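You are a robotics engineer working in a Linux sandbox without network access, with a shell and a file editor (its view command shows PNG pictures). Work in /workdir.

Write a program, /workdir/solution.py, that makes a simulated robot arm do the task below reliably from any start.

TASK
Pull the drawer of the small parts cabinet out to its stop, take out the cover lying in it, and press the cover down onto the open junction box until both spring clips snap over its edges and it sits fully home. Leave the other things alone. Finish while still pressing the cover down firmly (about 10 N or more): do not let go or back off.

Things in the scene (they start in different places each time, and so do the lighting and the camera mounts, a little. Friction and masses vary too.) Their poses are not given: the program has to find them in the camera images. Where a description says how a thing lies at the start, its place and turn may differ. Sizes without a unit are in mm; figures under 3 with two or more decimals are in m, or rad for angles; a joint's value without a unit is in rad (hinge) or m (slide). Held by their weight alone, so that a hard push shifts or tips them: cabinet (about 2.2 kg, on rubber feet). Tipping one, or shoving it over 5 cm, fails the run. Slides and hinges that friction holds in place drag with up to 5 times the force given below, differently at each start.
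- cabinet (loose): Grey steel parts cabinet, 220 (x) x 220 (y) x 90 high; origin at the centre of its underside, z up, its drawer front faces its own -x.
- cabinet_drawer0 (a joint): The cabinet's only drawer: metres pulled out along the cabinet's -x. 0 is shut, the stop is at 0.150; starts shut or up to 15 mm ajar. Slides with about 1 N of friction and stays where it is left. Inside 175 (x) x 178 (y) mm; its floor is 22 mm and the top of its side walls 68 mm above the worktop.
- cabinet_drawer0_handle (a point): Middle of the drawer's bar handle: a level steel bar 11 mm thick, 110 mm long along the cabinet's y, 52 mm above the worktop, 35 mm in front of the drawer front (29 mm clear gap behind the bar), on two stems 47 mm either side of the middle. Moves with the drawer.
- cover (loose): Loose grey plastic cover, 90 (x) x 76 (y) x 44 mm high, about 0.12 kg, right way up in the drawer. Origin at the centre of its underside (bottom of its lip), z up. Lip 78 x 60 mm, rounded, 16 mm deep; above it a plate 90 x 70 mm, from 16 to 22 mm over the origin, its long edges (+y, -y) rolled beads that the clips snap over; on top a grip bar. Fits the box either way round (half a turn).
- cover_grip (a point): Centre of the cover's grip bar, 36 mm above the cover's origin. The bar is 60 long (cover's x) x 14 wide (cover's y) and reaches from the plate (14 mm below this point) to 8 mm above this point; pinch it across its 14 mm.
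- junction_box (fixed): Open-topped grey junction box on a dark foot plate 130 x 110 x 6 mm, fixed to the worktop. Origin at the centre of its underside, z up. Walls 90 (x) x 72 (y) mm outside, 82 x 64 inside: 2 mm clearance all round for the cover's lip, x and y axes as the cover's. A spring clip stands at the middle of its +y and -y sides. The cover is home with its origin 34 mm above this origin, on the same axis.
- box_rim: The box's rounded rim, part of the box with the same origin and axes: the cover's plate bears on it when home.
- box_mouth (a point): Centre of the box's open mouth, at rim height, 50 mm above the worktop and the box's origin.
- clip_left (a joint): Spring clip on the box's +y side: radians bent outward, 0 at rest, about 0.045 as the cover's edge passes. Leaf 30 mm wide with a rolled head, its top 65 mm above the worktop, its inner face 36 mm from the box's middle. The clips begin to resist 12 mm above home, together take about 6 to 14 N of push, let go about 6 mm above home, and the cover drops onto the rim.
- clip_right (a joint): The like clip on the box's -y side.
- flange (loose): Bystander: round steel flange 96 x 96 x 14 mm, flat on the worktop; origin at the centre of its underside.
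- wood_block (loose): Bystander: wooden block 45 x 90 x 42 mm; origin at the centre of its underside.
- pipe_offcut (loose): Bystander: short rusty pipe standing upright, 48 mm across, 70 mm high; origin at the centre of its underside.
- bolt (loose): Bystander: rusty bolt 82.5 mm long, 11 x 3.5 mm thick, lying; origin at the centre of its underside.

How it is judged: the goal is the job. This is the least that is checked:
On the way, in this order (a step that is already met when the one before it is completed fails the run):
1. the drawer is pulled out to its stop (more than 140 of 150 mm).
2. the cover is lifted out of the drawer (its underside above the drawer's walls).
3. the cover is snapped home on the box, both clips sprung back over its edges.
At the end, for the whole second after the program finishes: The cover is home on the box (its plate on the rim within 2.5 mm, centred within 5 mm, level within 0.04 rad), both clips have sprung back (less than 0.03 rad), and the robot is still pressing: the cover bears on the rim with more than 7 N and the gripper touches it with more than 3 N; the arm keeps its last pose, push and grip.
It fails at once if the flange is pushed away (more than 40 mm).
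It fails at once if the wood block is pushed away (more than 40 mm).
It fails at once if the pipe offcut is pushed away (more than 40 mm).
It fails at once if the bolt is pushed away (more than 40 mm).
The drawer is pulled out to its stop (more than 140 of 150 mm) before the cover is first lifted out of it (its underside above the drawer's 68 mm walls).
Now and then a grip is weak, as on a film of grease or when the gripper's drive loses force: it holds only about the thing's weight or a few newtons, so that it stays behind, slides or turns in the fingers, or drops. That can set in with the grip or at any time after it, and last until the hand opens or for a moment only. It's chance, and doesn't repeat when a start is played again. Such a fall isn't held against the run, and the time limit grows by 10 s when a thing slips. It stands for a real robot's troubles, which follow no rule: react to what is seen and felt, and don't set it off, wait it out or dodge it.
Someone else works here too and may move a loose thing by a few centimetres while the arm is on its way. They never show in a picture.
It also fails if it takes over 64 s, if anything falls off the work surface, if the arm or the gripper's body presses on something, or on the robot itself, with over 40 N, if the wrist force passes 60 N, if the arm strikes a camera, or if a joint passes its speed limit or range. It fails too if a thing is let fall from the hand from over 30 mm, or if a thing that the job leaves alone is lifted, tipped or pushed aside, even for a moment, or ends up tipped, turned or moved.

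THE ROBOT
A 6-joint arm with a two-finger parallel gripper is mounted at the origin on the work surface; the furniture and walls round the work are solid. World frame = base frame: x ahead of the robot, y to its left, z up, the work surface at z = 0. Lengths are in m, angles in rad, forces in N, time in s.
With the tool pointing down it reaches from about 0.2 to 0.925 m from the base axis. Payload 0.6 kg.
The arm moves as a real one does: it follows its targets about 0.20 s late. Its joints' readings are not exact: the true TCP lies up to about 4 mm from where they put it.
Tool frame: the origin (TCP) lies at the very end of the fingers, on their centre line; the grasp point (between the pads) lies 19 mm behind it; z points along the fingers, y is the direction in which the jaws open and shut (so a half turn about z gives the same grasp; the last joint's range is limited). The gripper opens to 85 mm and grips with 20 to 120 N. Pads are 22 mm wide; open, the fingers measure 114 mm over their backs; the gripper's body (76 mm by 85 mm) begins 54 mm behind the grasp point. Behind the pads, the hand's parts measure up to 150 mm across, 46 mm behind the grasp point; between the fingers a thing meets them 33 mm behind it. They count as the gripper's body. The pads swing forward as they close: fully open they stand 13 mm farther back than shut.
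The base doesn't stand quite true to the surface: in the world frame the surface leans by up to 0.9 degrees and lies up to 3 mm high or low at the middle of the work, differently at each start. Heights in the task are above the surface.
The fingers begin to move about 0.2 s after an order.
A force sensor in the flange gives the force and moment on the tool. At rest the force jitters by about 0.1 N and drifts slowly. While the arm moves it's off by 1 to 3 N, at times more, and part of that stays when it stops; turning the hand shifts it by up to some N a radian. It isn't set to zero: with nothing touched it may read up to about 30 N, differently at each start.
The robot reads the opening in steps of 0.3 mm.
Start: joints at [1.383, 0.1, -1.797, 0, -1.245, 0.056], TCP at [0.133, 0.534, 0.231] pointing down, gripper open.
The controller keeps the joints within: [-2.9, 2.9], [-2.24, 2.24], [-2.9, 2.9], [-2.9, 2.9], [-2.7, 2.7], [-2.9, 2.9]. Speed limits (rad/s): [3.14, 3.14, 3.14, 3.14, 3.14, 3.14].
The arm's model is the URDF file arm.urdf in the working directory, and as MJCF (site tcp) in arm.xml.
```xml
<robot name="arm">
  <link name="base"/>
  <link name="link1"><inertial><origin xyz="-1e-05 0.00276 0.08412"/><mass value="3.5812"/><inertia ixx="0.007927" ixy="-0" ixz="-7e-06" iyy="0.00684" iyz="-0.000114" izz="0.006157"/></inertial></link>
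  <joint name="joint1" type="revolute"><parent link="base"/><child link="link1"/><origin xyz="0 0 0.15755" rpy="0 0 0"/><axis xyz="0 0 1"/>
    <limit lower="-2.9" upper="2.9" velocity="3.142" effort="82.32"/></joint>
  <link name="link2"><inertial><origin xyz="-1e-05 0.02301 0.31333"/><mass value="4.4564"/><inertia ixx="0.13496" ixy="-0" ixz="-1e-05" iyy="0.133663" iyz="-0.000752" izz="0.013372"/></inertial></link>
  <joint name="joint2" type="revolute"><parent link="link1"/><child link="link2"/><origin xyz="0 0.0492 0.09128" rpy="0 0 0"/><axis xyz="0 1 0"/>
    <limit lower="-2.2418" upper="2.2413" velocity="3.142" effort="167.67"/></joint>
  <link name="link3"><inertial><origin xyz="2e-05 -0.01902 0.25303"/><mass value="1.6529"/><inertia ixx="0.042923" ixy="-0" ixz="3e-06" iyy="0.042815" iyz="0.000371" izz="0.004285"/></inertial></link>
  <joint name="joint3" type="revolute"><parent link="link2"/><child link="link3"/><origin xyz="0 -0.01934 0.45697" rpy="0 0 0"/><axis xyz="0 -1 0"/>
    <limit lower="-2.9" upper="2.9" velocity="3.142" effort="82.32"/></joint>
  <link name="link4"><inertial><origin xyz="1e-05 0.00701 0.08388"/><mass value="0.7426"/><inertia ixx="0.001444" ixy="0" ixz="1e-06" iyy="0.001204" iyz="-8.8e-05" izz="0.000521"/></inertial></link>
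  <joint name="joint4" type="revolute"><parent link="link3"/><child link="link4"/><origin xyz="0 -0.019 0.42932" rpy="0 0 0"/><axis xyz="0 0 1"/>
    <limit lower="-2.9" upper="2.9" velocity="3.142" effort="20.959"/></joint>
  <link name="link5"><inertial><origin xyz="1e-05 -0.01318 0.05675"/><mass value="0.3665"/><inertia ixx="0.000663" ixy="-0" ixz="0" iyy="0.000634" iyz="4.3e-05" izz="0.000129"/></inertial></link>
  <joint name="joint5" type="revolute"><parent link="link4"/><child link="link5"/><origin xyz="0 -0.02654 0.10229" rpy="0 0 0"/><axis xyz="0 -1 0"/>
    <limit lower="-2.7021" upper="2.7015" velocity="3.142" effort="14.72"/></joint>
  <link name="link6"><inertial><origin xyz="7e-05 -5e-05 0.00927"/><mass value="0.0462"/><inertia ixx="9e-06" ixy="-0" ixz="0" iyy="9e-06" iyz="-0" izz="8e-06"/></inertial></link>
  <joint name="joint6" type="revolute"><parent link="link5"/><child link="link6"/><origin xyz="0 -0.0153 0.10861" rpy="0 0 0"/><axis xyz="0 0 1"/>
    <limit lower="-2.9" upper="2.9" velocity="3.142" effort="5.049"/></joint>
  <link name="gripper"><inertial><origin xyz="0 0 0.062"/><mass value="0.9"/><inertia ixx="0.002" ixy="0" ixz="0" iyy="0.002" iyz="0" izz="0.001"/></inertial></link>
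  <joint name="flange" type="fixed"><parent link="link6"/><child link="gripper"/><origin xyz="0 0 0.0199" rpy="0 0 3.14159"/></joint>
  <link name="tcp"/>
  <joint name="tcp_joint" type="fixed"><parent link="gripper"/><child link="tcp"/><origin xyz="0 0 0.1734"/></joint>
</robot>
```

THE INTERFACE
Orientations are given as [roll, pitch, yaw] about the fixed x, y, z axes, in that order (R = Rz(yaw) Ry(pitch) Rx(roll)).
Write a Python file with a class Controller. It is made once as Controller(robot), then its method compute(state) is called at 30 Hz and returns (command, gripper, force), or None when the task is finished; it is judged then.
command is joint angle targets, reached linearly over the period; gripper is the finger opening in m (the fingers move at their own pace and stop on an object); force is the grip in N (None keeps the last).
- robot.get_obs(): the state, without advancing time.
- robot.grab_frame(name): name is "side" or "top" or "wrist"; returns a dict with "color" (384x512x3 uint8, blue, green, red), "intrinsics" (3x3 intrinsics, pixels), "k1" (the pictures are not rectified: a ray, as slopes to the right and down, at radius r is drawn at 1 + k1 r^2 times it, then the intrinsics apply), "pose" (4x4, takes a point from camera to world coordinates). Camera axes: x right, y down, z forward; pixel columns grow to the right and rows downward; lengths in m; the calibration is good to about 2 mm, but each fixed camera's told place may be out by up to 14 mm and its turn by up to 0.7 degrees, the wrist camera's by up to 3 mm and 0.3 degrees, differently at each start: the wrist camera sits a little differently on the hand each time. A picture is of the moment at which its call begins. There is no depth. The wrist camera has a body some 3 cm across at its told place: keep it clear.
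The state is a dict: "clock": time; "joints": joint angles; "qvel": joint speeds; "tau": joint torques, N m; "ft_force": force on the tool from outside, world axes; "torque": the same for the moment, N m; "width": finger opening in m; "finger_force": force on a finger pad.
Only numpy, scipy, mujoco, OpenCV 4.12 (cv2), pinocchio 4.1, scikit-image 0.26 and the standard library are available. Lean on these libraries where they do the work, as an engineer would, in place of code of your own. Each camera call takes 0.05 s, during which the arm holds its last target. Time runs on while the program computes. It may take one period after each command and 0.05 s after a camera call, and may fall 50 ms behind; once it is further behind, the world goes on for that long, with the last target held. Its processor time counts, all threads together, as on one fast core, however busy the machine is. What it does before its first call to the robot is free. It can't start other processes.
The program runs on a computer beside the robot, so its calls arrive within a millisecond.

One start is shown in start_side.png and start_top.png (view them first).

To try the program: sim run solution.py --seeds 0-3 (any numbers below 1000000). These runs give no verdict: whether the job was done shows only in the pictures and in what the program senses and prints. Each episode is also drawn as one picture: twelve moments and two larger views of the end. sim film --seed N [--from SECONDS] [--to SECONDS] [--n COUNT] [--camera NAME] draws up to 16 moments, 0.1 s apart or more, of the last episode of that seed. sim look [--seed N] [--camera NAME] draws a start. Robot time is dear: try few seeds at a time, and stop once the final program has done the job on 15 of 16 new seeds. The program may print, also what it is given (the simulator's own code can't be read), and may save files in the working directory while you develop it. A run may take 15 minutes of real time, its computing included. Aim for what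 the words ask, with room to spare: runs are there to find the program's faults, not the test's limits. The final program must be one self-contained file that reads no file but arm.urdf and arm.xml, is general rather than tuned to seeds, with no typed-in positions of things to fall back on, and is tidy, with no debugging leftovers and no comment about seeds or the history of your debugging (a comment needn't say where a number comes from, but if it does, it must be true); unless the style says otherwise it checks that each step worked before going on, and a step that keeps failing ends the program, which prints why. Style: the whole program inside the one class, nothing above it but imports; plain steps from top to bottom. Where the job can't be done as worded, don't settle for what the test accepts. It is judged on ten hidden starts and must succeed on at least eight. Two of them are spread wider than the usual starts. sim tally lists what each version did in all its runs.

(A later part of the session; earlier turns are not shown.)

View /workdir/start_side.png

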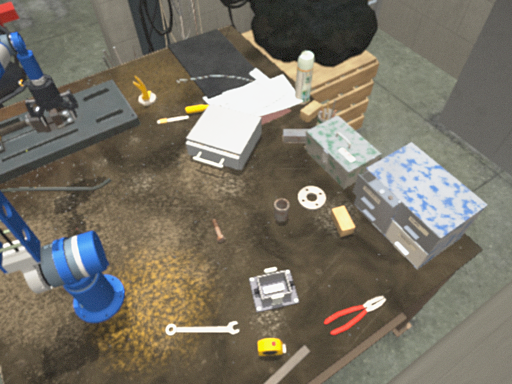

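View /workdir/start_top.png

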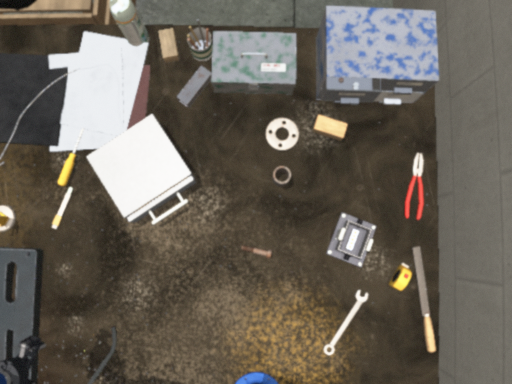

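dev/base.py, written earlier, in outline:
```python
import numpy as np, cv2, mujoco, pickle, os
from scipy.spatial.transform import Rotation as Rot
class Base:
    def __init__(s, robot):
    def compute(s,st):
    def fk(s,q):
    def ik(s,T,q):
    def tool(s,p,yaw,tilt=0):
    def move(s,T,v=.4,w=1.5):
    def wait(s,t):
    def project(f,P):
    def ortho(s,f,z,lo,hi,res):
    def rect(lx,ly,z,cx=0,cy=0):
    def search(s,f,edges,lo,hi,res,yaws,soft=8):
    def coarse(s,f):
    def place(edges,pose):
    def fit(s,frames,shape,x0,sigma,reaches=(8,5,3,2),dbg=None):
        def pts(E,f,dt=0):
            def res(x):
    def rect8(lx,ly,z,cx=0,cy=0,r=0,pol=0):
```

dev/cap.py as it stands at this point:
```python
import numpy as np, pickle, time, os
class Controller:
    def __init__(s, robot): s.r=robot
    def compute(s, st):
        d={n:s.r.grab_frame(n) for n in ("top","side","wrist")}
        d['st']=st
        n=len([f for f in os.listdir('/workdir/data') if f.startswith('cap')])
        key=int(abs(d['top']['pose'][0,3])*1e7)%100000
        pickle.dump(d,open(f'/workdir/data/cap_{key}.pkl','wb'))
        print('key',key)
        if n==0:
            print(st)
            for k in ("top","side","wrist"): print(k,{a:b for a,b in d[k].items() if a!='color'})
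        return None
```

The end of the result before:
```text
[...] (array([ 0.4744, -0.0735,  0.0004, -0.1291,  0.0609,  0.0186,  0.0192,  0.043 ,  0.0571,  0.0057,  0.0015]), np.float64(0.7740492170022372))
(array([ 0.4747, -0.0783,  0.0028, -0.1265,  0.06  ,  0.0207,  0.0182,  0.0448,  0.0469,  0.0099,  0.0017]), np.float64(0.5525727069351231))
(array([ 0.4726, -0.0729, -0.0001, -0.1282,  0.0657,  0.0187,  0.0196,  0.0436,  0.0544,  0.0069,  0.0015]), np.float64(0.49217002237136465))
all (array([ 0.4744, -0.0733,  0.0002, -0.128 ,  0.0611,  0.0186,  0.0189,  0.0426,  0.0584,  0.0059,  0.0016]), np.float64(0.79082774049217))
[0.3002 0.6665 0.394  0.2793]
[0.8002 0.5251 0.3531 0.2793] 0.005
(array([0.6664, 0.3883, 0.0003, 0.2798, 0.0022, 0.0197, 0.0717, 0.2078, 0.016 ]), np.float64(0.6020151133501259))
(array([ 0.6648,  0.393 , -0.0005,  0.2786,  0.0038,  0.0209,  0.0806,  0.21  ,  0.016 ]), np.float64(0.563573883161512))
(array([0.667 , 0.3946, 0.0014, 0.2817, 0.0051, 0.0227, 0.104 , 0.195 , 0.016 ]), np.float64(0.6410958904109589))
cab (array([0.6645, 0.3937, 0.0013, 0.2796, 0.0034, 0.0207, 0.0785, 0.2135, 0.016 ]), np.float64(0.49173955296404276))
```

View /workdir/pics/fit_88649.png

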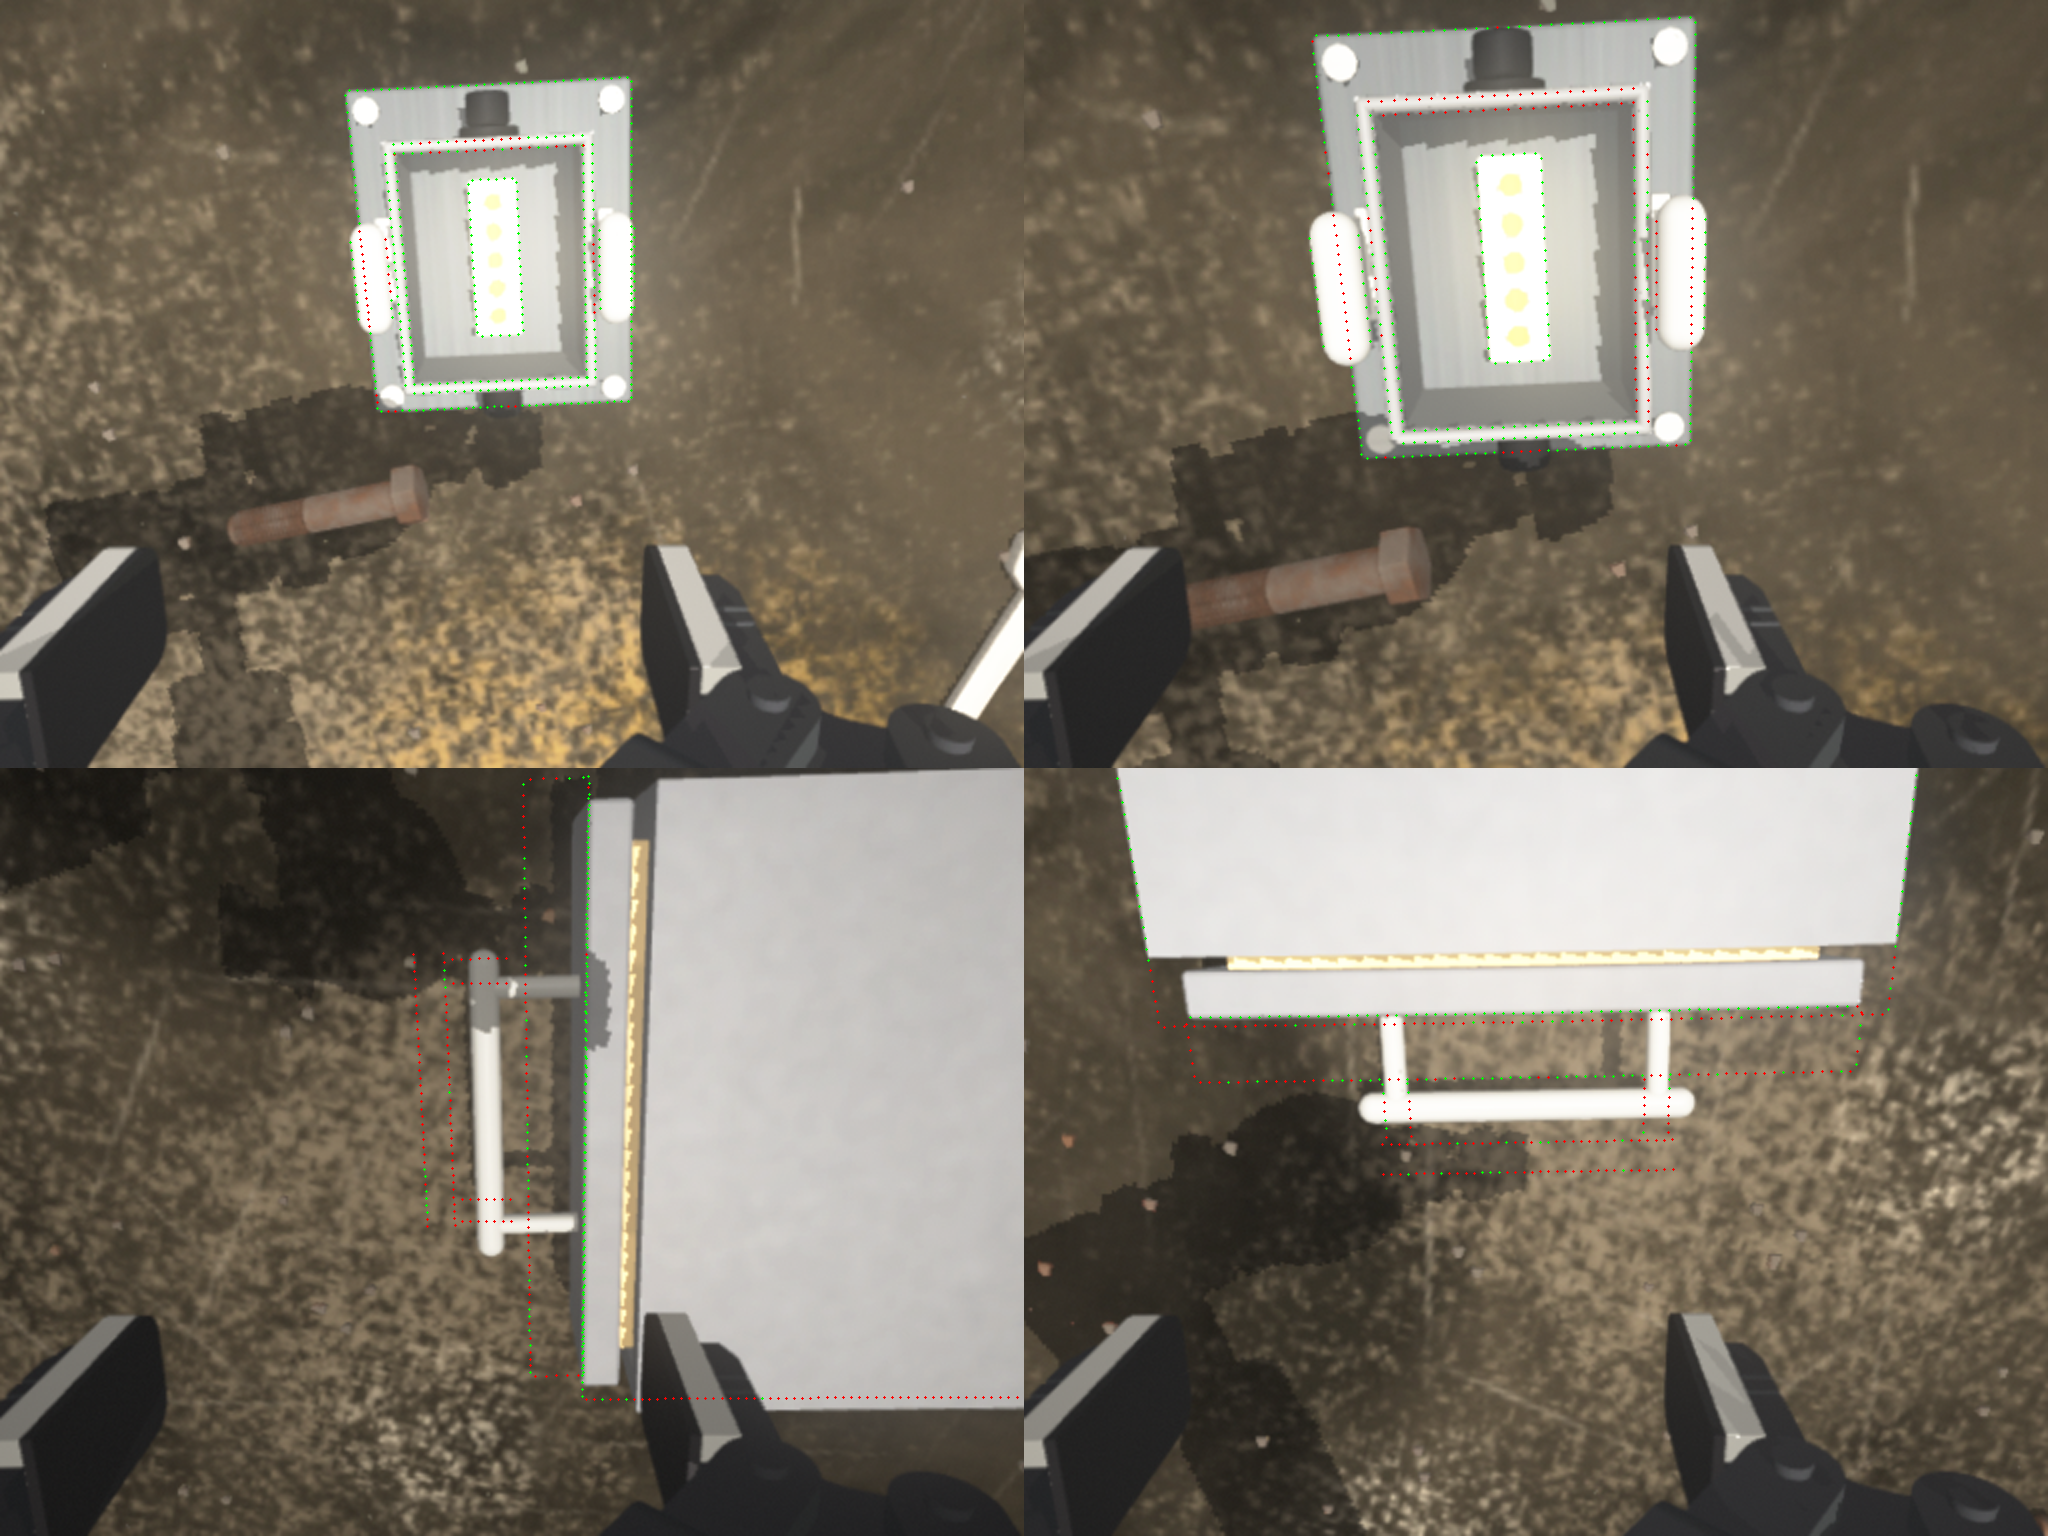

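```bash
cd /workdir; cat > dev/t3.py <<'E'
import sys;sys.path.insert(0,'dev')
from base import *
import glob,time
np.set_printoptions(precision=4,suppress=True,linewidth=200)
class B(Base):
    def job(s): yield
b=B(None)
def box(x):
    sl,sw,sz,cy,cz,cr,rr,rz=x[4:]
    E=b.rect8(.13,.11,.006,pol=1)+b.rect8(sl,sw,sz,pol=1)
    for a,c in b.rect(.086,.068,rz): E+=b.rod(a,c,rr)
    for sg in(-1,1):E+=b.rod((-.015,sg*cy,cz),(.015,sg*cy,cz),cr)
    return b.place(E,x[:4])
def cab(x):
    op,th,fz,fw,sr=x[4:]
    E=b.rect8(.22,.22,.09,cx=.035+th+.11+op)+b.rect8(th,fw,fz,cx=.035+th/2)+b.rod((0,-.055,.052),(0,.055,.052),.0055)
    for sg in(-1,1):E+=b.rod((.007,sg*.047,.052),(.028,sg*.047,.052),sr)
    return b.place(E,x[:4])
for fn in sorted(glob.glob('data/ex1_*.pkl')):
    d=pickle.load(open(fn,'rb'));V=d['views'];dbg=[]
    for v in V[3:7]:
        c=d['box'];r=b.search(v,b.rect(.13,.11,.006)+b.rect(.06,.018,.02),c[:2]-.04,c[:2]+.04,.001,c[2]+np.radians(np.arange(-6,7,1.)))[0]
        x0=np.array([r[1],r[2],0,r[3],.06,.018,.02,.041,.062,.006,.002,.05]);sg=np.array([.01]*3+[.1]+[.0001]*2+[.01]*6)
        print(b.fit([v],box,x0,sg,dbg=dbg))
    c=d['cab'];u=np.array([np.cos(c[2]),np.sin(c[2])]);h=c[:2]-.17*u
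    H=[((-.0055,-.055,.052),(-.0055,.055,.052)),((.0055,-.055,.052),(.0055,.055,.052))]+[((.007,y,.052),(.03,y,.052)) for y in(-.0514,-.0426,.0426,.0514)]
    for v in V[:3]:
        r=b.search(v,H,h-.05,h+.05,.001,c[2]+np.radians(np.arange(-6,7,1.)));print(r.ravel());r=r[0]
        x0=np.array([r[1],r[2],0,r[3],.008,.016,.08,.21,.004]);sg=np.array([.01]*3+[.1]+[.01]*5)
        print(b.fit([v],cab,x0,sg,reaches=(12,8,5,3,2),dbg=dbg))
    cv2.imwrite(f'pics/fit_{fn[9:-4]}.png',np.vstack([np.hstack(dbg[1:3]),np.hstack([dbg[4],dbg[6]])]))
E
python3 dev/t3.py
```

View /workdir/pics/fit_88649.png

```text
(array([ 0.6458, -0.0232,  0.0015,  0.2983,  0.06  ,  0.018 ,  0.0215,  0.0429,  0.0571,  0.006 ,  0.0015,  0.051 ]), np.float64(0.8116591928251121))
(array([ 0.6461, -0.0239,  0.0033,  0.2973,  0.06  ,  0.0181,  0.0201,  0.0424,  0.0583,  0.006 ,  0.0016,  0.05  ]), np.float64(0.7623318385650224))
(array([ 0.6501, -0.0262,  0.0014,  0.2946,  0.06  ,  0.018 ,  0.0213,  0.0418,  0.0629,  0.0057,  0.0016,  0.0517]), np.float64(0.8167420814479638))
(array([ 0.6485, -0.0191,  0.0018,  0.2965,  0.06  ,  0.018 ,  0.0206,  0.0424,  0.0592,  0.006 ,  0.0013,  0.0506]), np.float64(0.7219730941704036))
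[ 0.7591  0.5887  0.2143 -0.2094  0.3927  0.6397  0.1733 -0.2094]
(array([ 0.5901,  0.2155,  0.005 , -0.2088,  0.0088,  0.0153,  0.0765,  0.2135,  0.004 ]), np.float64(0.867231638418079))
[ 0.6913  0.5897  0.2143 -0.2094  0.3545  0.5977  0.2543 -0.2094]
(array([ 0.591 ,  0.2153,  0.008 , -0.2102,  0.0069,  0.0148,  0.0765,  0.2086,  0.0039]), np.float64(0.7950530035335689))
[ 0.6743  0.5857  0.2203 -0.192   0.5526  0.6397  0.2233 -0.192 ]
(array([ 0.588 ,  0.2197,  0.007 , -0.2062,  0.0083,  0.0162,  0.0758,  0.2141,  0.0038]), np.float64(0.9095890410958904))
(array([ 0.4746, -0.0732, -0.0004, -0.1269,  0.06  ,  0.018 ,  0.0237,  0.0418,  0.0638,  0.0057,  0.0017,  0.0494]), np.float64(0.8668171557562077))
(array([ 0.4748, -0.0736, -0.0007, -0.1275,  0.06  ,  0.018 ,  0.0238,  0.0427,  0.0598,  0.0057,  0.0016,  0.0513]), np.float64(0.8171557562076749))
(array([ 0.4745, -0.0793,  0.0024, -0.1274,  0.06  ,  0.018 ,  0.0199,  0.0396,  0.0651,  0.0051,  0.0016,  0.049 ]), np.float64(0.7837837837837838))
(array([ 0.4805, -0.074 , -0.0006, -0.1283,  0.06  ,  0.018 ,  0.0224,  0.0421,  0.0621,  0.0057,  0.0016,  0.0516]), np.float64(0.8939051918735892))
[0.7171 0.5268 0.348  0.2793 0.3321 0.5158 0.388  0.2793]
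(array([0.5273, 0.3483, 0.0003, 0.2798, 0.0047, 0.0156, 0.0861, 0.2111, 0.0038]), np.float64(0.9060052219321149))
[0.7245 0.5278 0.347  0.2793 0.3215 0.5168 0.387  0.2793]
(array([0.5277, 0.3477, 0.0003, 0.2787, 0.0065, 0.0139, 0.0833, 0.21  , 0.0038]), np.float64(0.8432055749128919))
[0.7958 0.5248 0.354  0.2793 0.3856 0.5128 0.395  0.2967]
(array([0.5254, 0.3536, 0.0014, 0.2809, 0.0049, 0.0153, 0.0692, 0.219 , 0.0038]), np.float64(0.9715909090909091))
```

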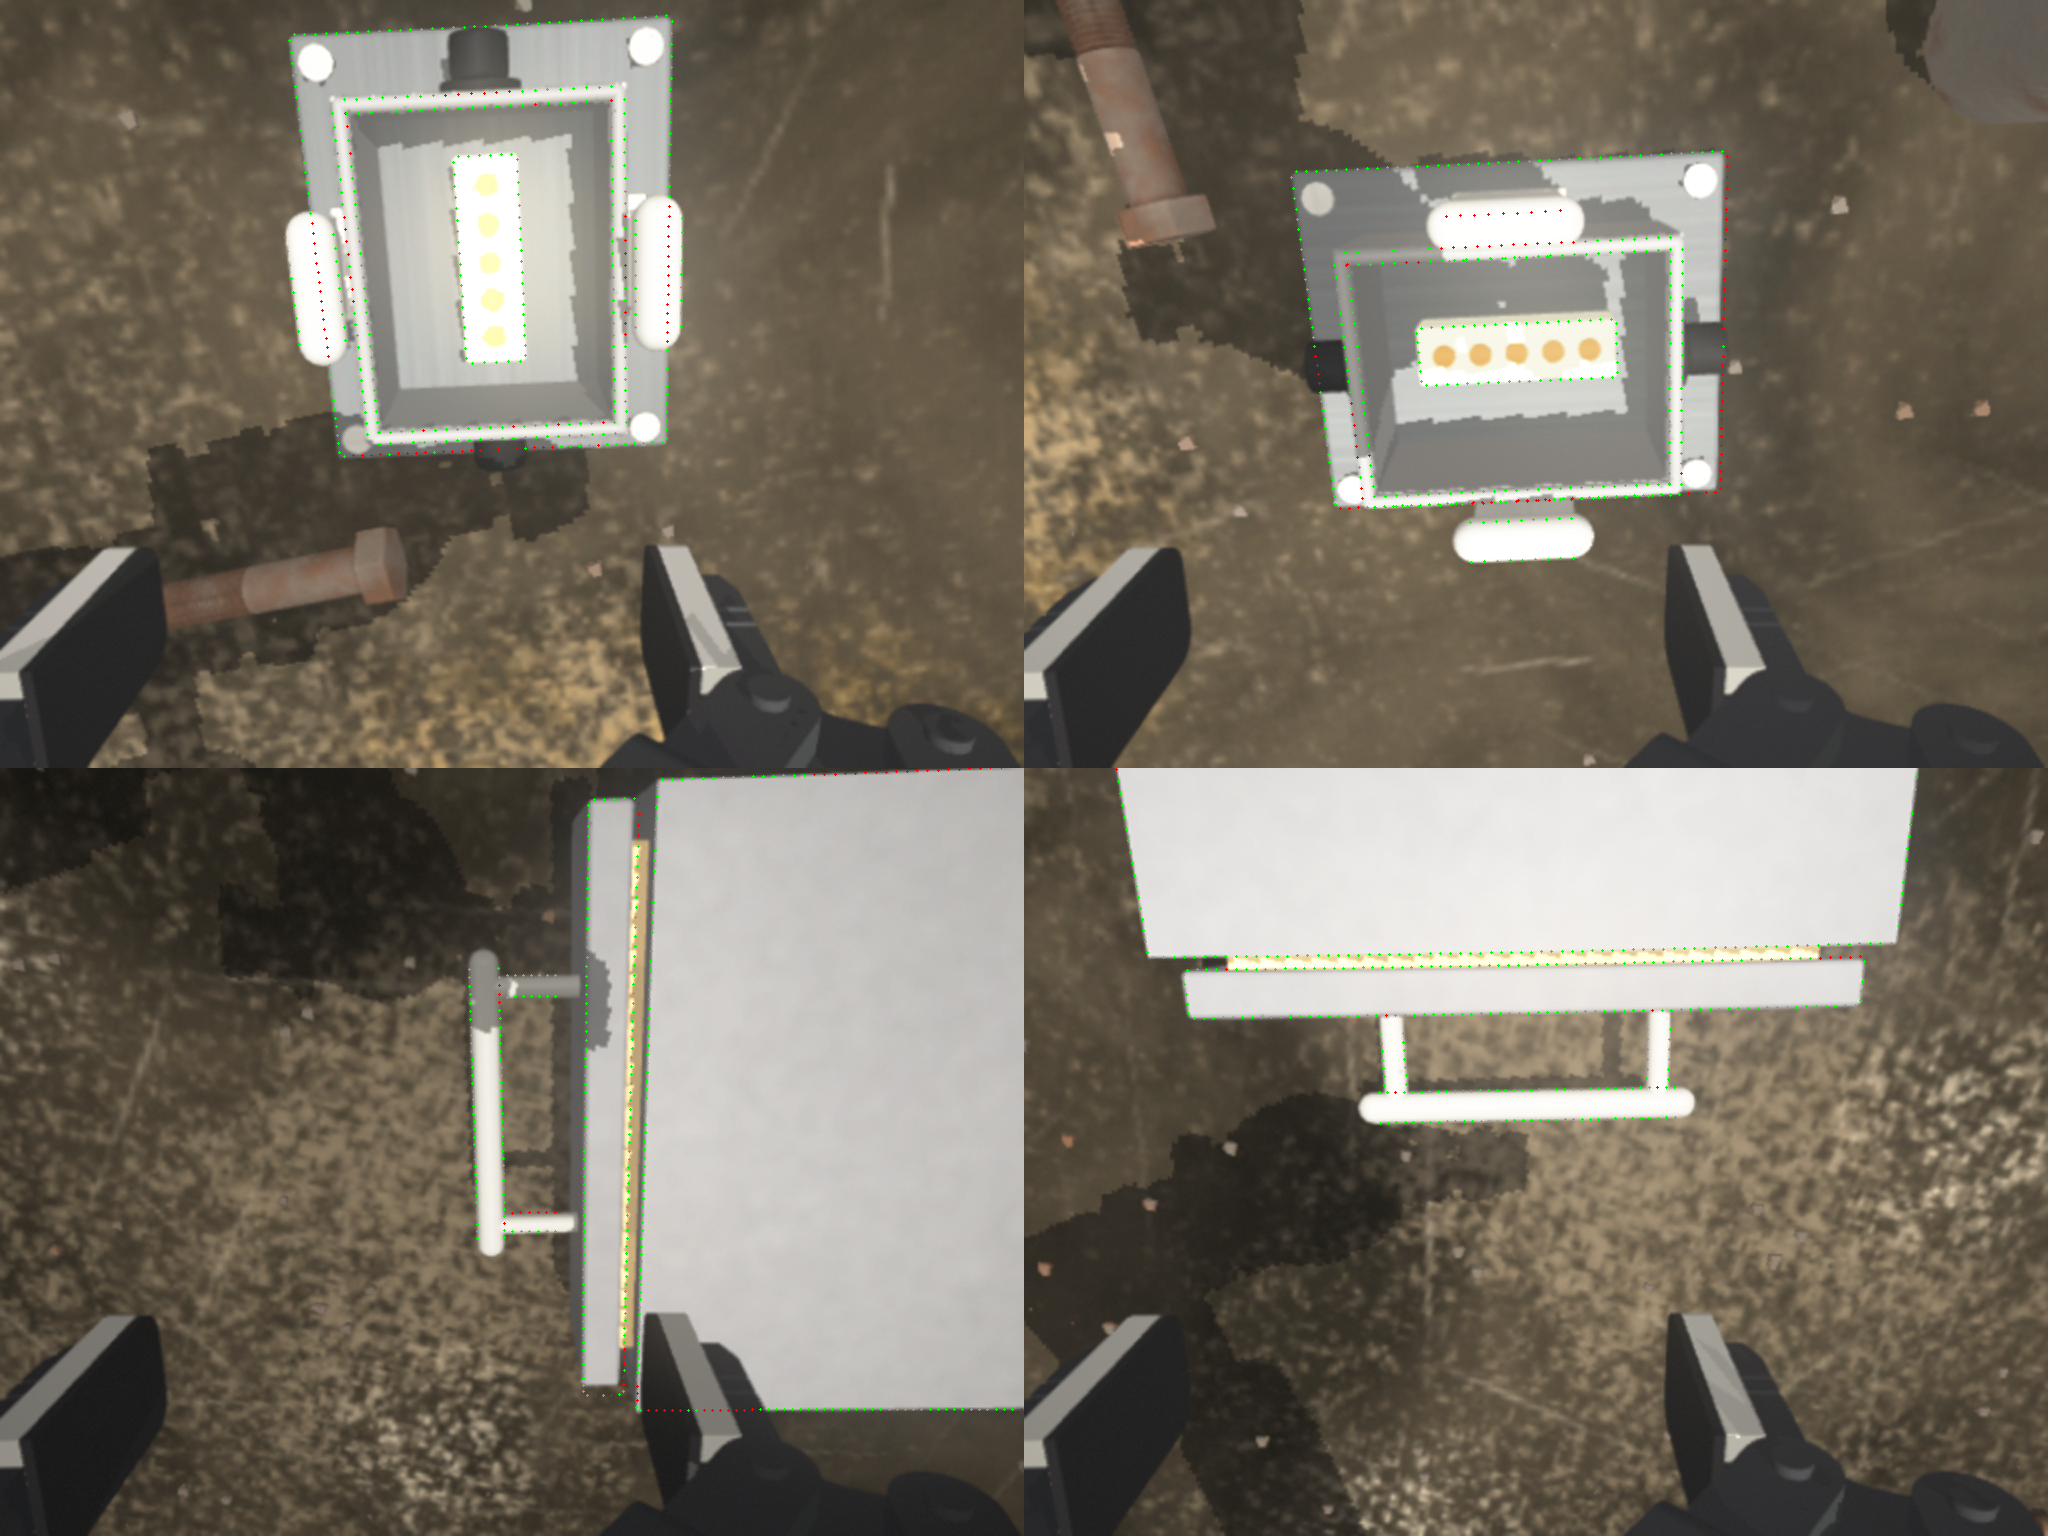

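```bash
cd /workdir; cat > solution.py <<'E'
import cv2
import mujoco
import numpy as np
from scipy.spatial.transform import Rotation


class Controller:
    PERIOD = 1 / 30
    TRIES = 3
    UP = np.array([0.0, 0.0, 1.0])

    def __init__(self, robot):
        cv2.setNumThreads(1)
        self.robot = robot
        self.arm = mujoco.MjModel.from_xml_path("arm.xml")
        self.arm_data = mujoco.MjData(self.arm)
        self.state = None
        self.command = None
        self.target = None
        self.opening = 0.085
        self.grip = 20.0
        self.force_zero = np.zeros(3)
        self.camera_shift = np.zeros(3)
        self.steps = self.job()

    def compute(self, state):
        self.state = state
        try:
            next(self.steps)
        except StopIteration:
            return None
        except RuntimeError as reason:
            print("Giving up:", reason)
            return None
        return self.command, self.opening, self.grip

    def job(self):
        self.command = np.array(self.state["joints"])
        self.target = self.hand()
        handle, box = self.find_from_above()
        box = yield from self.survey_box(box)
        drawer = yield from self.open_drawer(handle)
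        yield from self.explore(drawer)

    def explore(self, drawer):
        for turn, z in ((np.pi/2, .19), (np.pi/2, .12), (0, .12), (0, .19)):
            yield from self.move(self.viewpoint(drawer[:3] + .12 * self.heading(drawer[3]), drawer[3] + turn, z))
            yield from self.look()
        self.robot.grab_frame("top")

    def find_from_above(self):
        frame = self.robot.grab_frame("top")
        lid = self.rectangle(0.22, 0.22, 0.09)
        cabinet, score = self.search(frame, lid, (0.6, 0.05), (0.3, 0.55), 0.004, np.radians(np.arange(-45, 45, 3)))
        box, score = self.search(frame, self.box_edges()[:8], (0.52, -0.05), (0.3, 0.55), 0.003, np.radians(np.arange(-90, 90, 5)))
        return cabinet - np.r_[0.168 * self.heading(cabinet[3]), 0], box

    def survey_box(self, box):
        edges = self.box_edges()
        frames, poses = [], []
        for turn in (0, np.pi / 2):
            yield from self.move(self.viewpoint(box[:3], box[3] + turn, 0.15))
            frames.append((yield from self.look()))
            box, _ = self.search(frames[-1], edges, box[:2], 0.05, 0.0015, box[3] + np.radians(np.arange(-6, 7, 1.5)))
            box, quality = self.fit(frames[-1], lambda x: self.place(edges, x), box, [0.01, 0.01, 0.01, 0.1])
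            poses.append(box)
            print('box', box, quality)
        first, second = (f["hand"][:2, :2] for f in frames)
        self.camera_shift[:2] = np.linalg.solve(first - second, (poses[1] - poses[0])[:2])
        print('shift', self.camera_shift)
        return poses[0] + np.r_[first @ self.camera_shift[:2], 0, 0]

    def see_drawer(self, frame, guess, span):
        near, score = self.search(frame, self.handle_edges(), guess[:2], span, 0.0015, guess[3] + np.radians(np.arange(-15, 16, 1.5)))
        d, q = self.fit(frame, lambda x: self.place(self.handle_edges(), x), near, [0.01, 0.01, 0.01, 0.1])
        slides = np.arange(-0.004, 0.156, 0.002)
        scores = [self.support(frame, self.place(self.lid_edges(s), d)) for s in slides]
        d, q = self.fit(frame, lambda x: self.place(self.handle_edges() + self.lid_edges(x[4]), x[:4]), np.r_[d, slides[np.argmax(scores)]], [0.01, 0.01, 0.01, 0.1, .01])
        print('drawer', d, q, score)
        return d

    def open_drawer(self, handle):
        yield from self.move(self.viewpoint(handle[:3], handle[3] + np.pi / 2, 0.19))
        drawer = self.see_drawer((yield from self.look()), handle, 0.07)
        self.opening = 0.028
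        yield from self.move(np.r_[drawer[:3] + 0.11 * self.UP, drawer[3] + np.pi / 2, 0, 0])
        drawer = self.see_drawer((yield from self.look()), drawer, 0.05)
        out = -self.heading(drawer[3])
        self.tare()
        yield from self.move(np.r_[drawer[:3] + 0.001 * out + 0.039 * self.UP, drawer[3] + np.pi / 2, 0, 0], speed=0.08)
        yield from self.wait(0.4)
        self.tare()
        self.opening = 0.0
        yield from self.wait(1.0)
        print(self.state['width'], self.state['finger_force'], self.force())
        left = 0.15 - drawer[4]
        yield from self.move(self.target + np.r_[(left - 0.007) * out, 0, 0, 0], speed=0.08)
        yield from self.wait(0.4)
        print(self.force())
        for i in range(90):
            self.aim(self.target + np.r_[0.006 * self.PERIOD * out, 0, 0, 0])
            yield
            if self.force() @ out < -8:
                break
        yield from self.wait(0.5)
        print(i, self.force())
        self.aim(self.target - np.r_[0.002 * out, 0, 0, 0])
        self.opening = 0.028
        yield from self.wait(0.7)
        yield from self.move(self.target + np.r_[0.08 * self.UP, 0, 0, 0])
        self.opening = 0.085
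        drawer[:3] += left * out
        return self.see_drawer((yield from self.look()), drawer, 0.05)

    # ---- motion

    @staticmethod
    def heading(yaw):
        return np.array([np.cos(yaw), np.sin(yaw), 0.0])

    @staticmethod
    def matrix(pose):
        pose = np.r_[pose, 0, 0][:6]
        result = np.eye(4)
        result[:3, :3] = Rotation.from_euler("ZYX", pose[3:]).as_matrix()
        result[:3, 3] = pose[:3]
        return result

    @staticmethod
    def vector(matrix):
        return np.r_[matrix[:3, 3], Rotation.from_matrix(matrix[:3, :3]).as_euler("ZYX")]

    def forward(self, joints):
        self.arm_data.qpos[:] = joints
        mujoco.mj_kinematics(self.arm, self.arm_data)
        result = np.eye(4)
        result[:3, :3] = self.arm_data.site_xmat[0].reshape(3, 3) * [1, -1, -1]
        result[:3, 3] = self.arm_data.site_xpos[0]
        return result

    def hand(self):
        return self.vector(self.forward(self.state["joints"]))

    def aim(self, pose):
        goal, joints, jacobian = self.matrix(pose), self.command.copy(), np.zeros((6, 6))
        for _ in range(20):
            now = self.forward(joints)
            error = np.r_[goal[:3, 3] - now[:3, 3], Rotation.from_matrix(goal[:3, :3] @ now[:3, :3].T).as_rotvec()]
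            if np.abs(error).max() < 1e-6:
                break
            mujoco.mj_comPos(self.arm, self.arm_data)
            mujoco.mj_jacSite(self.arm, self.arm_data, jacobian[:3], jacobian[3:], 0)
            joints += jacobian.T @ np.linalg.solve(jacobian @ jacobian.T + 1e-5 * np.eye(6), error)
        self.command, self.target = joints, np.array(pose)

    def move(self, pose, speed=0.55):
        start, change = self.target, pose - self.target
        length = np.linalg.norm(change[:3])
        seconds = max(np.pi / 2 * length / speed, 1.7 * length ** 0.5, 0.85 * np.abs(change[3:]).max(), 0.2)
        count = round(seconds / self.PERIOD)
        for i in range(1, count + 1):
            self.aim(start + change * (1 - np.cos(np.pi * i / count)) / 2)
            yield

    def wait(self, seconds):
        for _ in range(round(seconds / self.PERIOD)):
            yield

    def tare(self):
        self.force_zero = np.array(self.state["ft_force"])

    def force(self):
        return self.state["ft_force"] - self.force_zero

    def viewpoint(self, point, yaw, height):
        return np.r_[point[:2] - 0.025 * self.heading(yaw)[:2], height, yaw, 0, 0]

    def look(self):
        yield from self.wait(0.5)
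        frame = self.robot.grab_frame("wrist")
        frame["hand"] = self.forward(self.state["joints"])
        frame["pose"] = np.array(frame["pose"])
        frame["pose"][:3, 3] += frame["hand"][:3, :3] @ self.camera_shift
        return frame

    # ---- models

    @staticmethod
    def rectangle(length, width, z, x=0.0, bright=0):
        corners = [(x + a * length / 2, b * width / 2, z) for a, b in ((-1, -1), (1, -1), (1, 1), (-1, 1))]
        return [(*corners[i], *corners[(i + 1) % 4], 0, bright) for i in range(4)]

    @staticmethod
    def rod(start, end, radius):
        return [(*start, *end, radius, 1), (*end, *start, radius, 1)]

    def box_edges(self):
        edges = self.rectangle(0.13, 0.11, 0.006, bright=1) + self.rectangle(0.06, 0.018, 0.022, bright=1)
        for side in self.rectangle(0.086, 0.068, 0.05):
            edges += self.rod(side[:3], side[3:6], 0.0016)
        for y in (-0.042, 0.042):
            edges += self.rod((-0.012, y, 0.059), (0.012, y, 0.059), 0.006)
        return edges

    def handle_edges(self):
        edges = self.rod((0, -0.055, 0.052), (0, 0.055, 0.052), 0.0055)
        for y in (-0.047, 0.047):
            edges += self.rod((0.007, y, 0.052), (0.028, y, 0.052), 0.004)
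        return edges + self.rectangle(0.016, 0.212, 0.08, x=0.043)

    def lid_edges(self, slide):
        return self.rectangle(0.22, 0.22, 0.09, x=0.161 + slide, bright=1)

    def place(self, edges, pose):
        edges, matrix = np.array(edges, float), self.matrix(pose)
        for end in (slice(0, 3), slice(3, 6)):
            edges[:, end] = edges[:, end] @ matrix[:3, :3].T + matrix[:3, 3]
        return edges

    # ---- vision

    @staticmethod
    def project(frame, points):
        local = (points - frame["pose"][:3, 3]) @ frame["pose"][:3, :3]
        slopes = local[..., :2] / local[..., 2:]
        slopes = slopes * (1 + frame["k1"] * (slopes ** 2).sum(-1, keepdims=True))
        return slopes * np.diag(frame["intrinsics"])[:2] + frame["intrinsics"][:2, 2]

    @staticmethod
    def sample(image, pixels):
        return cv2.remap(image, pixels.astype(np.float32), None, cv2.INTER_LINEAR, borderMode=cv2.BORDER_REPLICATE)

    @staticmethod
    def spread(edges, spacing):
        counts = np.maximum(2, np.linalg.norm(edges[:, 3:6] - edges[:, :3], axis=1) // spacing).astype(int)
        return np.repeat(np.arange(len(edges)), counts), np.concatenate([(np.arange(n) + 0.5) / n for n in counts])[:, None]

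    @staticmethod
    def outline(edges, share, view):
        direction = edges[:, 3:6] - edges[:, :3]
        points = edges[:, :3] + share * direction
        side = np.cross(direction, view - points)
        return points + edges[:, 6:7] * side / np.linalg.norm(side, axis=1, keepdims=True)

    def search(self, frame, edges, centre, span, cell, yaws, z=0.0):
        edges = np.array(edges, float)
        index, share = self.spread(edges, cell / 1.5)
        edges = edges[index]
        points = self.outline(edges, share, 100 * self.UP)
        angles = np.arctan2(edges[:, 4] - edges[:, 1], edges[:, 3] - edges[:, 0])
        radius = int(np.hypot(points[:, 0], points[:, 1]).max() / cell) + 2
        cells = np.rint(np.ones(2) * span / cell).astype(int)
        xs, ys = (c + cell * np.arange(-n - radius, n + radius + 1) for c, n in zip(centre, cells))
        scores = np.zeros((len(yaws), 2 * cells[1] + 1, 2 * cells[0] + 1), np.float32)
        for level in np.unique(edges[:, 2]):
            grid = np.stack(np.broadcast_arrays(xs, ys[:, None], z + level), -1)
            plan = self.sample(frame["color"], self.project(frame, grid)).astype(np.float32)
            gx, gy = cv2.Sobel(plan, -1, 1, 0) / 8, cv2.Sobel(plan, -1, 0, 1) / 8
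            energy = (gx * gx + gy * gy).mean(2) + 6 ** 2
            field = np.dstack([(gy * gy - gx * gx).mean(2) / energy, (-2 * gx * gy).mean(2) / energy])
            field = cv2.GaussianBlur(field, (0, 0), 0.8)
            here = edges[:, 2] == level
            for score, yaw in zip(scores, yaws):
                turned = points[here] @ self.matrix([0, 0, 0, yaw])[:2, :3].T
                column, row = np.rint(turned / cell).astype(int).T + radius
                template = np.zeros((2 * radius + 1, 2 * radius + 1, 2), np.float32)
                doubled = 2 * (angles[here] + yaw)
                np.add.at(template, (row, column), np.c_[np.cos(doubled), np.sin(doubled)] / len(points))
                score += cv2.matchTemplate(field, template, cv2.TM_CCORR)
        k, row, column = np.unravel_index(scores.argmax(), scores.shape)
        return np.array([xs[column + radius], ys[row + radius], z, yaws[k]]), float(scores.max())

    def measure(self, frame, edges, share, reach):
        view = frame["pose"][:3, 3]
        pixels = self.project(frame, self.outline(edges, share, view))
        along = self.project(frame, self.outline(edges, share + 0.01, view)) - pixels
        along /= np.linalg.norm(along, axis=1, keepdims=True)
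        normal = along[:, ::-1] * [-1, 1]
        offsets = np.arange(-reach - 1, reach + 1.1, 0.5)
        lines = pixels[:, None] + offsets[:, None] * normal[:, None]
        if "smooth" not in frame:
            frame["smooth"] = cv2.GaussianBlur(frame["color"].astype(np.float32), (0, 0), 0.6)
        profile = np.mean([self.sample(frame["smooth"], lines + k * along[:, None]) for k in range(-2, 3)], axis=0)
        step = (profile[:, :-2] - profile[:, 2:]) / (profile.mean((1, 2), keepdims=True) + 25)
        step = np.where(edges[:, 7:8] > 0, np.maximum(step.mean(2), 0), np.sqrt((step ** 2).mean(2)))
        before, middle, after, offsets = step[:, :-2], step[:, 1:-1], step[:, 2:], offsets[2:-2]
        merit = (middle >= before) * (middle > after) * np.sqrt(middle) * np.exp(-0.5 * (offsets / reach) ** 2)
        best = np.arange(len(merit)), merit.argmax(1)
        curve = np.minimum(before[best] - 2 * middle[best] + after[best], -1e-6)
        offset = offsets[best[1]] + np.clip(0.25 * (before[best] - after[best]) / curve, -0.5, 0.5)
        visible = (pixels > 3).all(1) & (pixels < np.array(frame["color"].shape[1::-1]) - 4).all(1)
        weight = (visible & (merit[best] > 0) & (middle[best] > 0.015)) * middle[best] / (middle[best] + 0.04)
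        return pixels + offset[:, None] * normal, normal, weight, visible

    def support(self, frame, edges):
        index, share = self.spread(edges, 0.003)
        _, _, weight, visible = self.measure(frame, edges[index], share, 2)
        return weight.sum() / max(visible.sum(), 1)

    def fit(self, frame, shape, guess, spread):
        index, share = self.spread(shape(guess), 0.003)
        prior = 1 / np.square(spread)
        x = np.array(guess, float)
        for reach in (8, 5, 3, 2):
            found, normal, weight, visible = self.measure(frame, shape(x)[index], share, reach)

            def misses(x):
                pixels = self.project(frame, self.outline(shape(x)[index], share, frame["pose"][:3, 3]))
                return ((pixels - found) * normal).sum(1)

            jacobian = np.array([misses(x + 1e-5 * e) - misses(x) for e in np.eye(len(x))]).T / 1e-5
            for _ in range(4):
                miss = misses(x)
                weighted = jacobian.T * weight / (1 + (3 * miss / reach) ** 2) ** 2
                x -= np.linalg.solve(weighted @ jacobian + np.diag(prior), weighted @ miss + prior * (x - guess))
        return x, ((np.abs(misses(x)) < 1) & (weight > 0)).sum() / max(visible.sum(), 1)
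E
cat > dev/wrap.py <<'E'


import pickle
np.set_printoptions(precision=4, suppress=True, linewidth=200)
class Spy:
    def __init__(s, r): s.r=r; s.frames=[]; s.t=0
    def grab_frame(s,n):
        f=dict(s.r.grab_frame(n)); f['name']=n; f['t']=s.t; s.frames.append(f); return f
    def get_obs(s): return s.r.get_obs()
class Controller(Main):
    def __init__(s, robot):
        s.spy=Spy(robot); s.log=[]; s.fits=[]; super().__init__(s.spy)
    def fit(s, frame, shape, guess, *a, **k):
        x,q=super().fit(frame,shape,guess,*a,**k)
        s.fits.append((s.spy.t,[i for i,f in enumerate(s.spy.frames) if f['color'] is frame['color']][0],shape(x),x,q,frame['pose'])); return x,q
    def save(s):
        key=int(abs(s.spy.frames[0]['pose'][0,3])*1e7)%100000
        for f in s.spy.frames: f.pop('smooth',None)
        pickle.dump(dict(frames=s.spy.frames,log=np.array(s.log),fits=s.fits),open(f'/workdir/data/run_{key}.pkl','wb')); print('key',key)
    def compute(s, st):
        s.spy.t=st['clock']
        try: r=super().compute(st)
        except Exception: s.save(); raise
        s.log.append(np.r_[st['clock'],s.target,s.hand(),s.force(),st['width'],st['finger_force'],s.opening,st['torque']])
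        if r is None or (st['clock']>62 and len(s.log)%30==0): s.save()
        return r
E
cat > dev/go.sh <<'E'
cd /workdir; sed 's/^class Controller:/class Main:/' solution.py > dev/dbg.py; cat dev/wrap.py $2 >> dev/dbg.py; sim run dev/dbg.py --seeds $1
E
cat > dev/show.py <<'E'
import pickle,sys,cv2,numpy as np
sys.path.insert(0,'/workdir');from solution import Controller as C
d=pickle.load(open(f'data/run_{sys.argv[1]}.pkl','rb'));c=C(None)
sel=[int(a) for a in sys.argv[2].split(',')] if len(sys.argv)>2 else range(len(d['frames']))
sc=2 if len(sel)<=4 else 1; n=2 if sc==2 else 4
ims=[]
for i in sel:
    f=d['frames'][i];i%=len(d['frames']);im=cv2.resize(f['color'],None,fx=sc,fy=sc,interpolation=cv2.INTER_CUBIC);txt=f"{i} t={f['t']:.1f}"
    for t,k,E,x,q,pose in [a for a in d['fits'] if a[1]==i][-1:]:
        g=dict(f,pose=pose);idx,sh=c.spread(E,.004)
        for u in c.project(g,c.outline(E[idx],sh,pose[:3,3])): cv2.circle(im,tuple(np.rint((u+.5)*sc-.5).clip(-9,3000).astype(int).tolist()),sc-1,(0,0,255),-1)
        txt+=f' q={q:.2f}'
    cv2.putText(im,txt,(5,20),0,.6,(0,255,255),2);ims.append(im)
while len(ims)%n: ims.append(ims[0]*0)
cv2.imwrite('pics/s.png',np.vstack([np.hstack(ims[i:i+n]) for i in range(0,len(ims),n)]))
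E
python3 -c "import matplotlib" ; sh dev/go.sh 0-1
```

```text
seed 0: ran (22.87 s, 1.32 s of it while the program computed)
  peaks (forces smoothed over 0.04 s; joint_speed as a share of its limit): {'wrist_N': 8.54, 'joint_speed': 0.55}
  printed:
    box [ 0.6459 -0.0234  0.002   0.2953] 0.6834862385321101
    box [ 0.6502 -0.0261  0.0015  0.2942] 0.7647058823529411
    shift [ 0.0035 -0.0002  0.    ]
    drawer [ 0.5912  0.219   0.0048 -0.2099  0.0117] 0.7417417417417418 0.7269919514656067
    drawer [ 0.591   0.2179  0.0004 -0.211   0.0136] 0.6727941176470589 0.5056287050247192
    0.010166 22.3806032538414 [ 3.9337  2.3265 -2.4464]
    [ 9.0438  4.5728 -4.0314]
    0 [ 9.0667  4.3305 -3.8662]
    drawer [ 0.471   0.2452  0.0054 -0.2114 -0.0037] 0.6923076923076923 0.5468831062316895
    key 24086
seed 1: ran (24.5 s, 1.35 s of it while the program computed)
  peaks (forces smoothed over 0.04 s; joint_speed as a share of its limit): {'wrist_N': 10.27, 'joint_speed': 0.56}
  printed:
    box [ 0.4746 -0.0734 -0.0001 -0.1284] 0.8237986270022883
    box [ 0.474  -0.0795  0.0002 -0.1283] 0.7780320366132724
    shift [ 0.0031 -0.0028  0.    ]
    drawer [ 0.5296  0.3517 -0.0004  0.2783  0.0043] 0.8028985507246377 0.6307941675186157
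    drawer [0.5299 0.3517 0.0022 0.2785 0.0038] 0.6818181818181818 0.4996547996997833
    0.009867 22.34841763973236 [ 1.0289 -1.482   1.1387]
    [3.3235 2.8395 4.0914]
    41 [8.3725 4.5432 1.8173]
    drawer [ 0.3902  0.3127  0.0047  0.279  -0.0036] 0.6459854014598541 0.5721441507339478
    key 88649
seed 0 drawn, picture: /workdir/pics/film_20_0.png
seed 1 drawn, picture: /workdir/pics/film_20_1.png
2 run
Traceback (most recent call last):
  File "<string>", line 1, in <module>
    import matplotlib
ModuleNotFoundError: No module named 'matplotlib'
```

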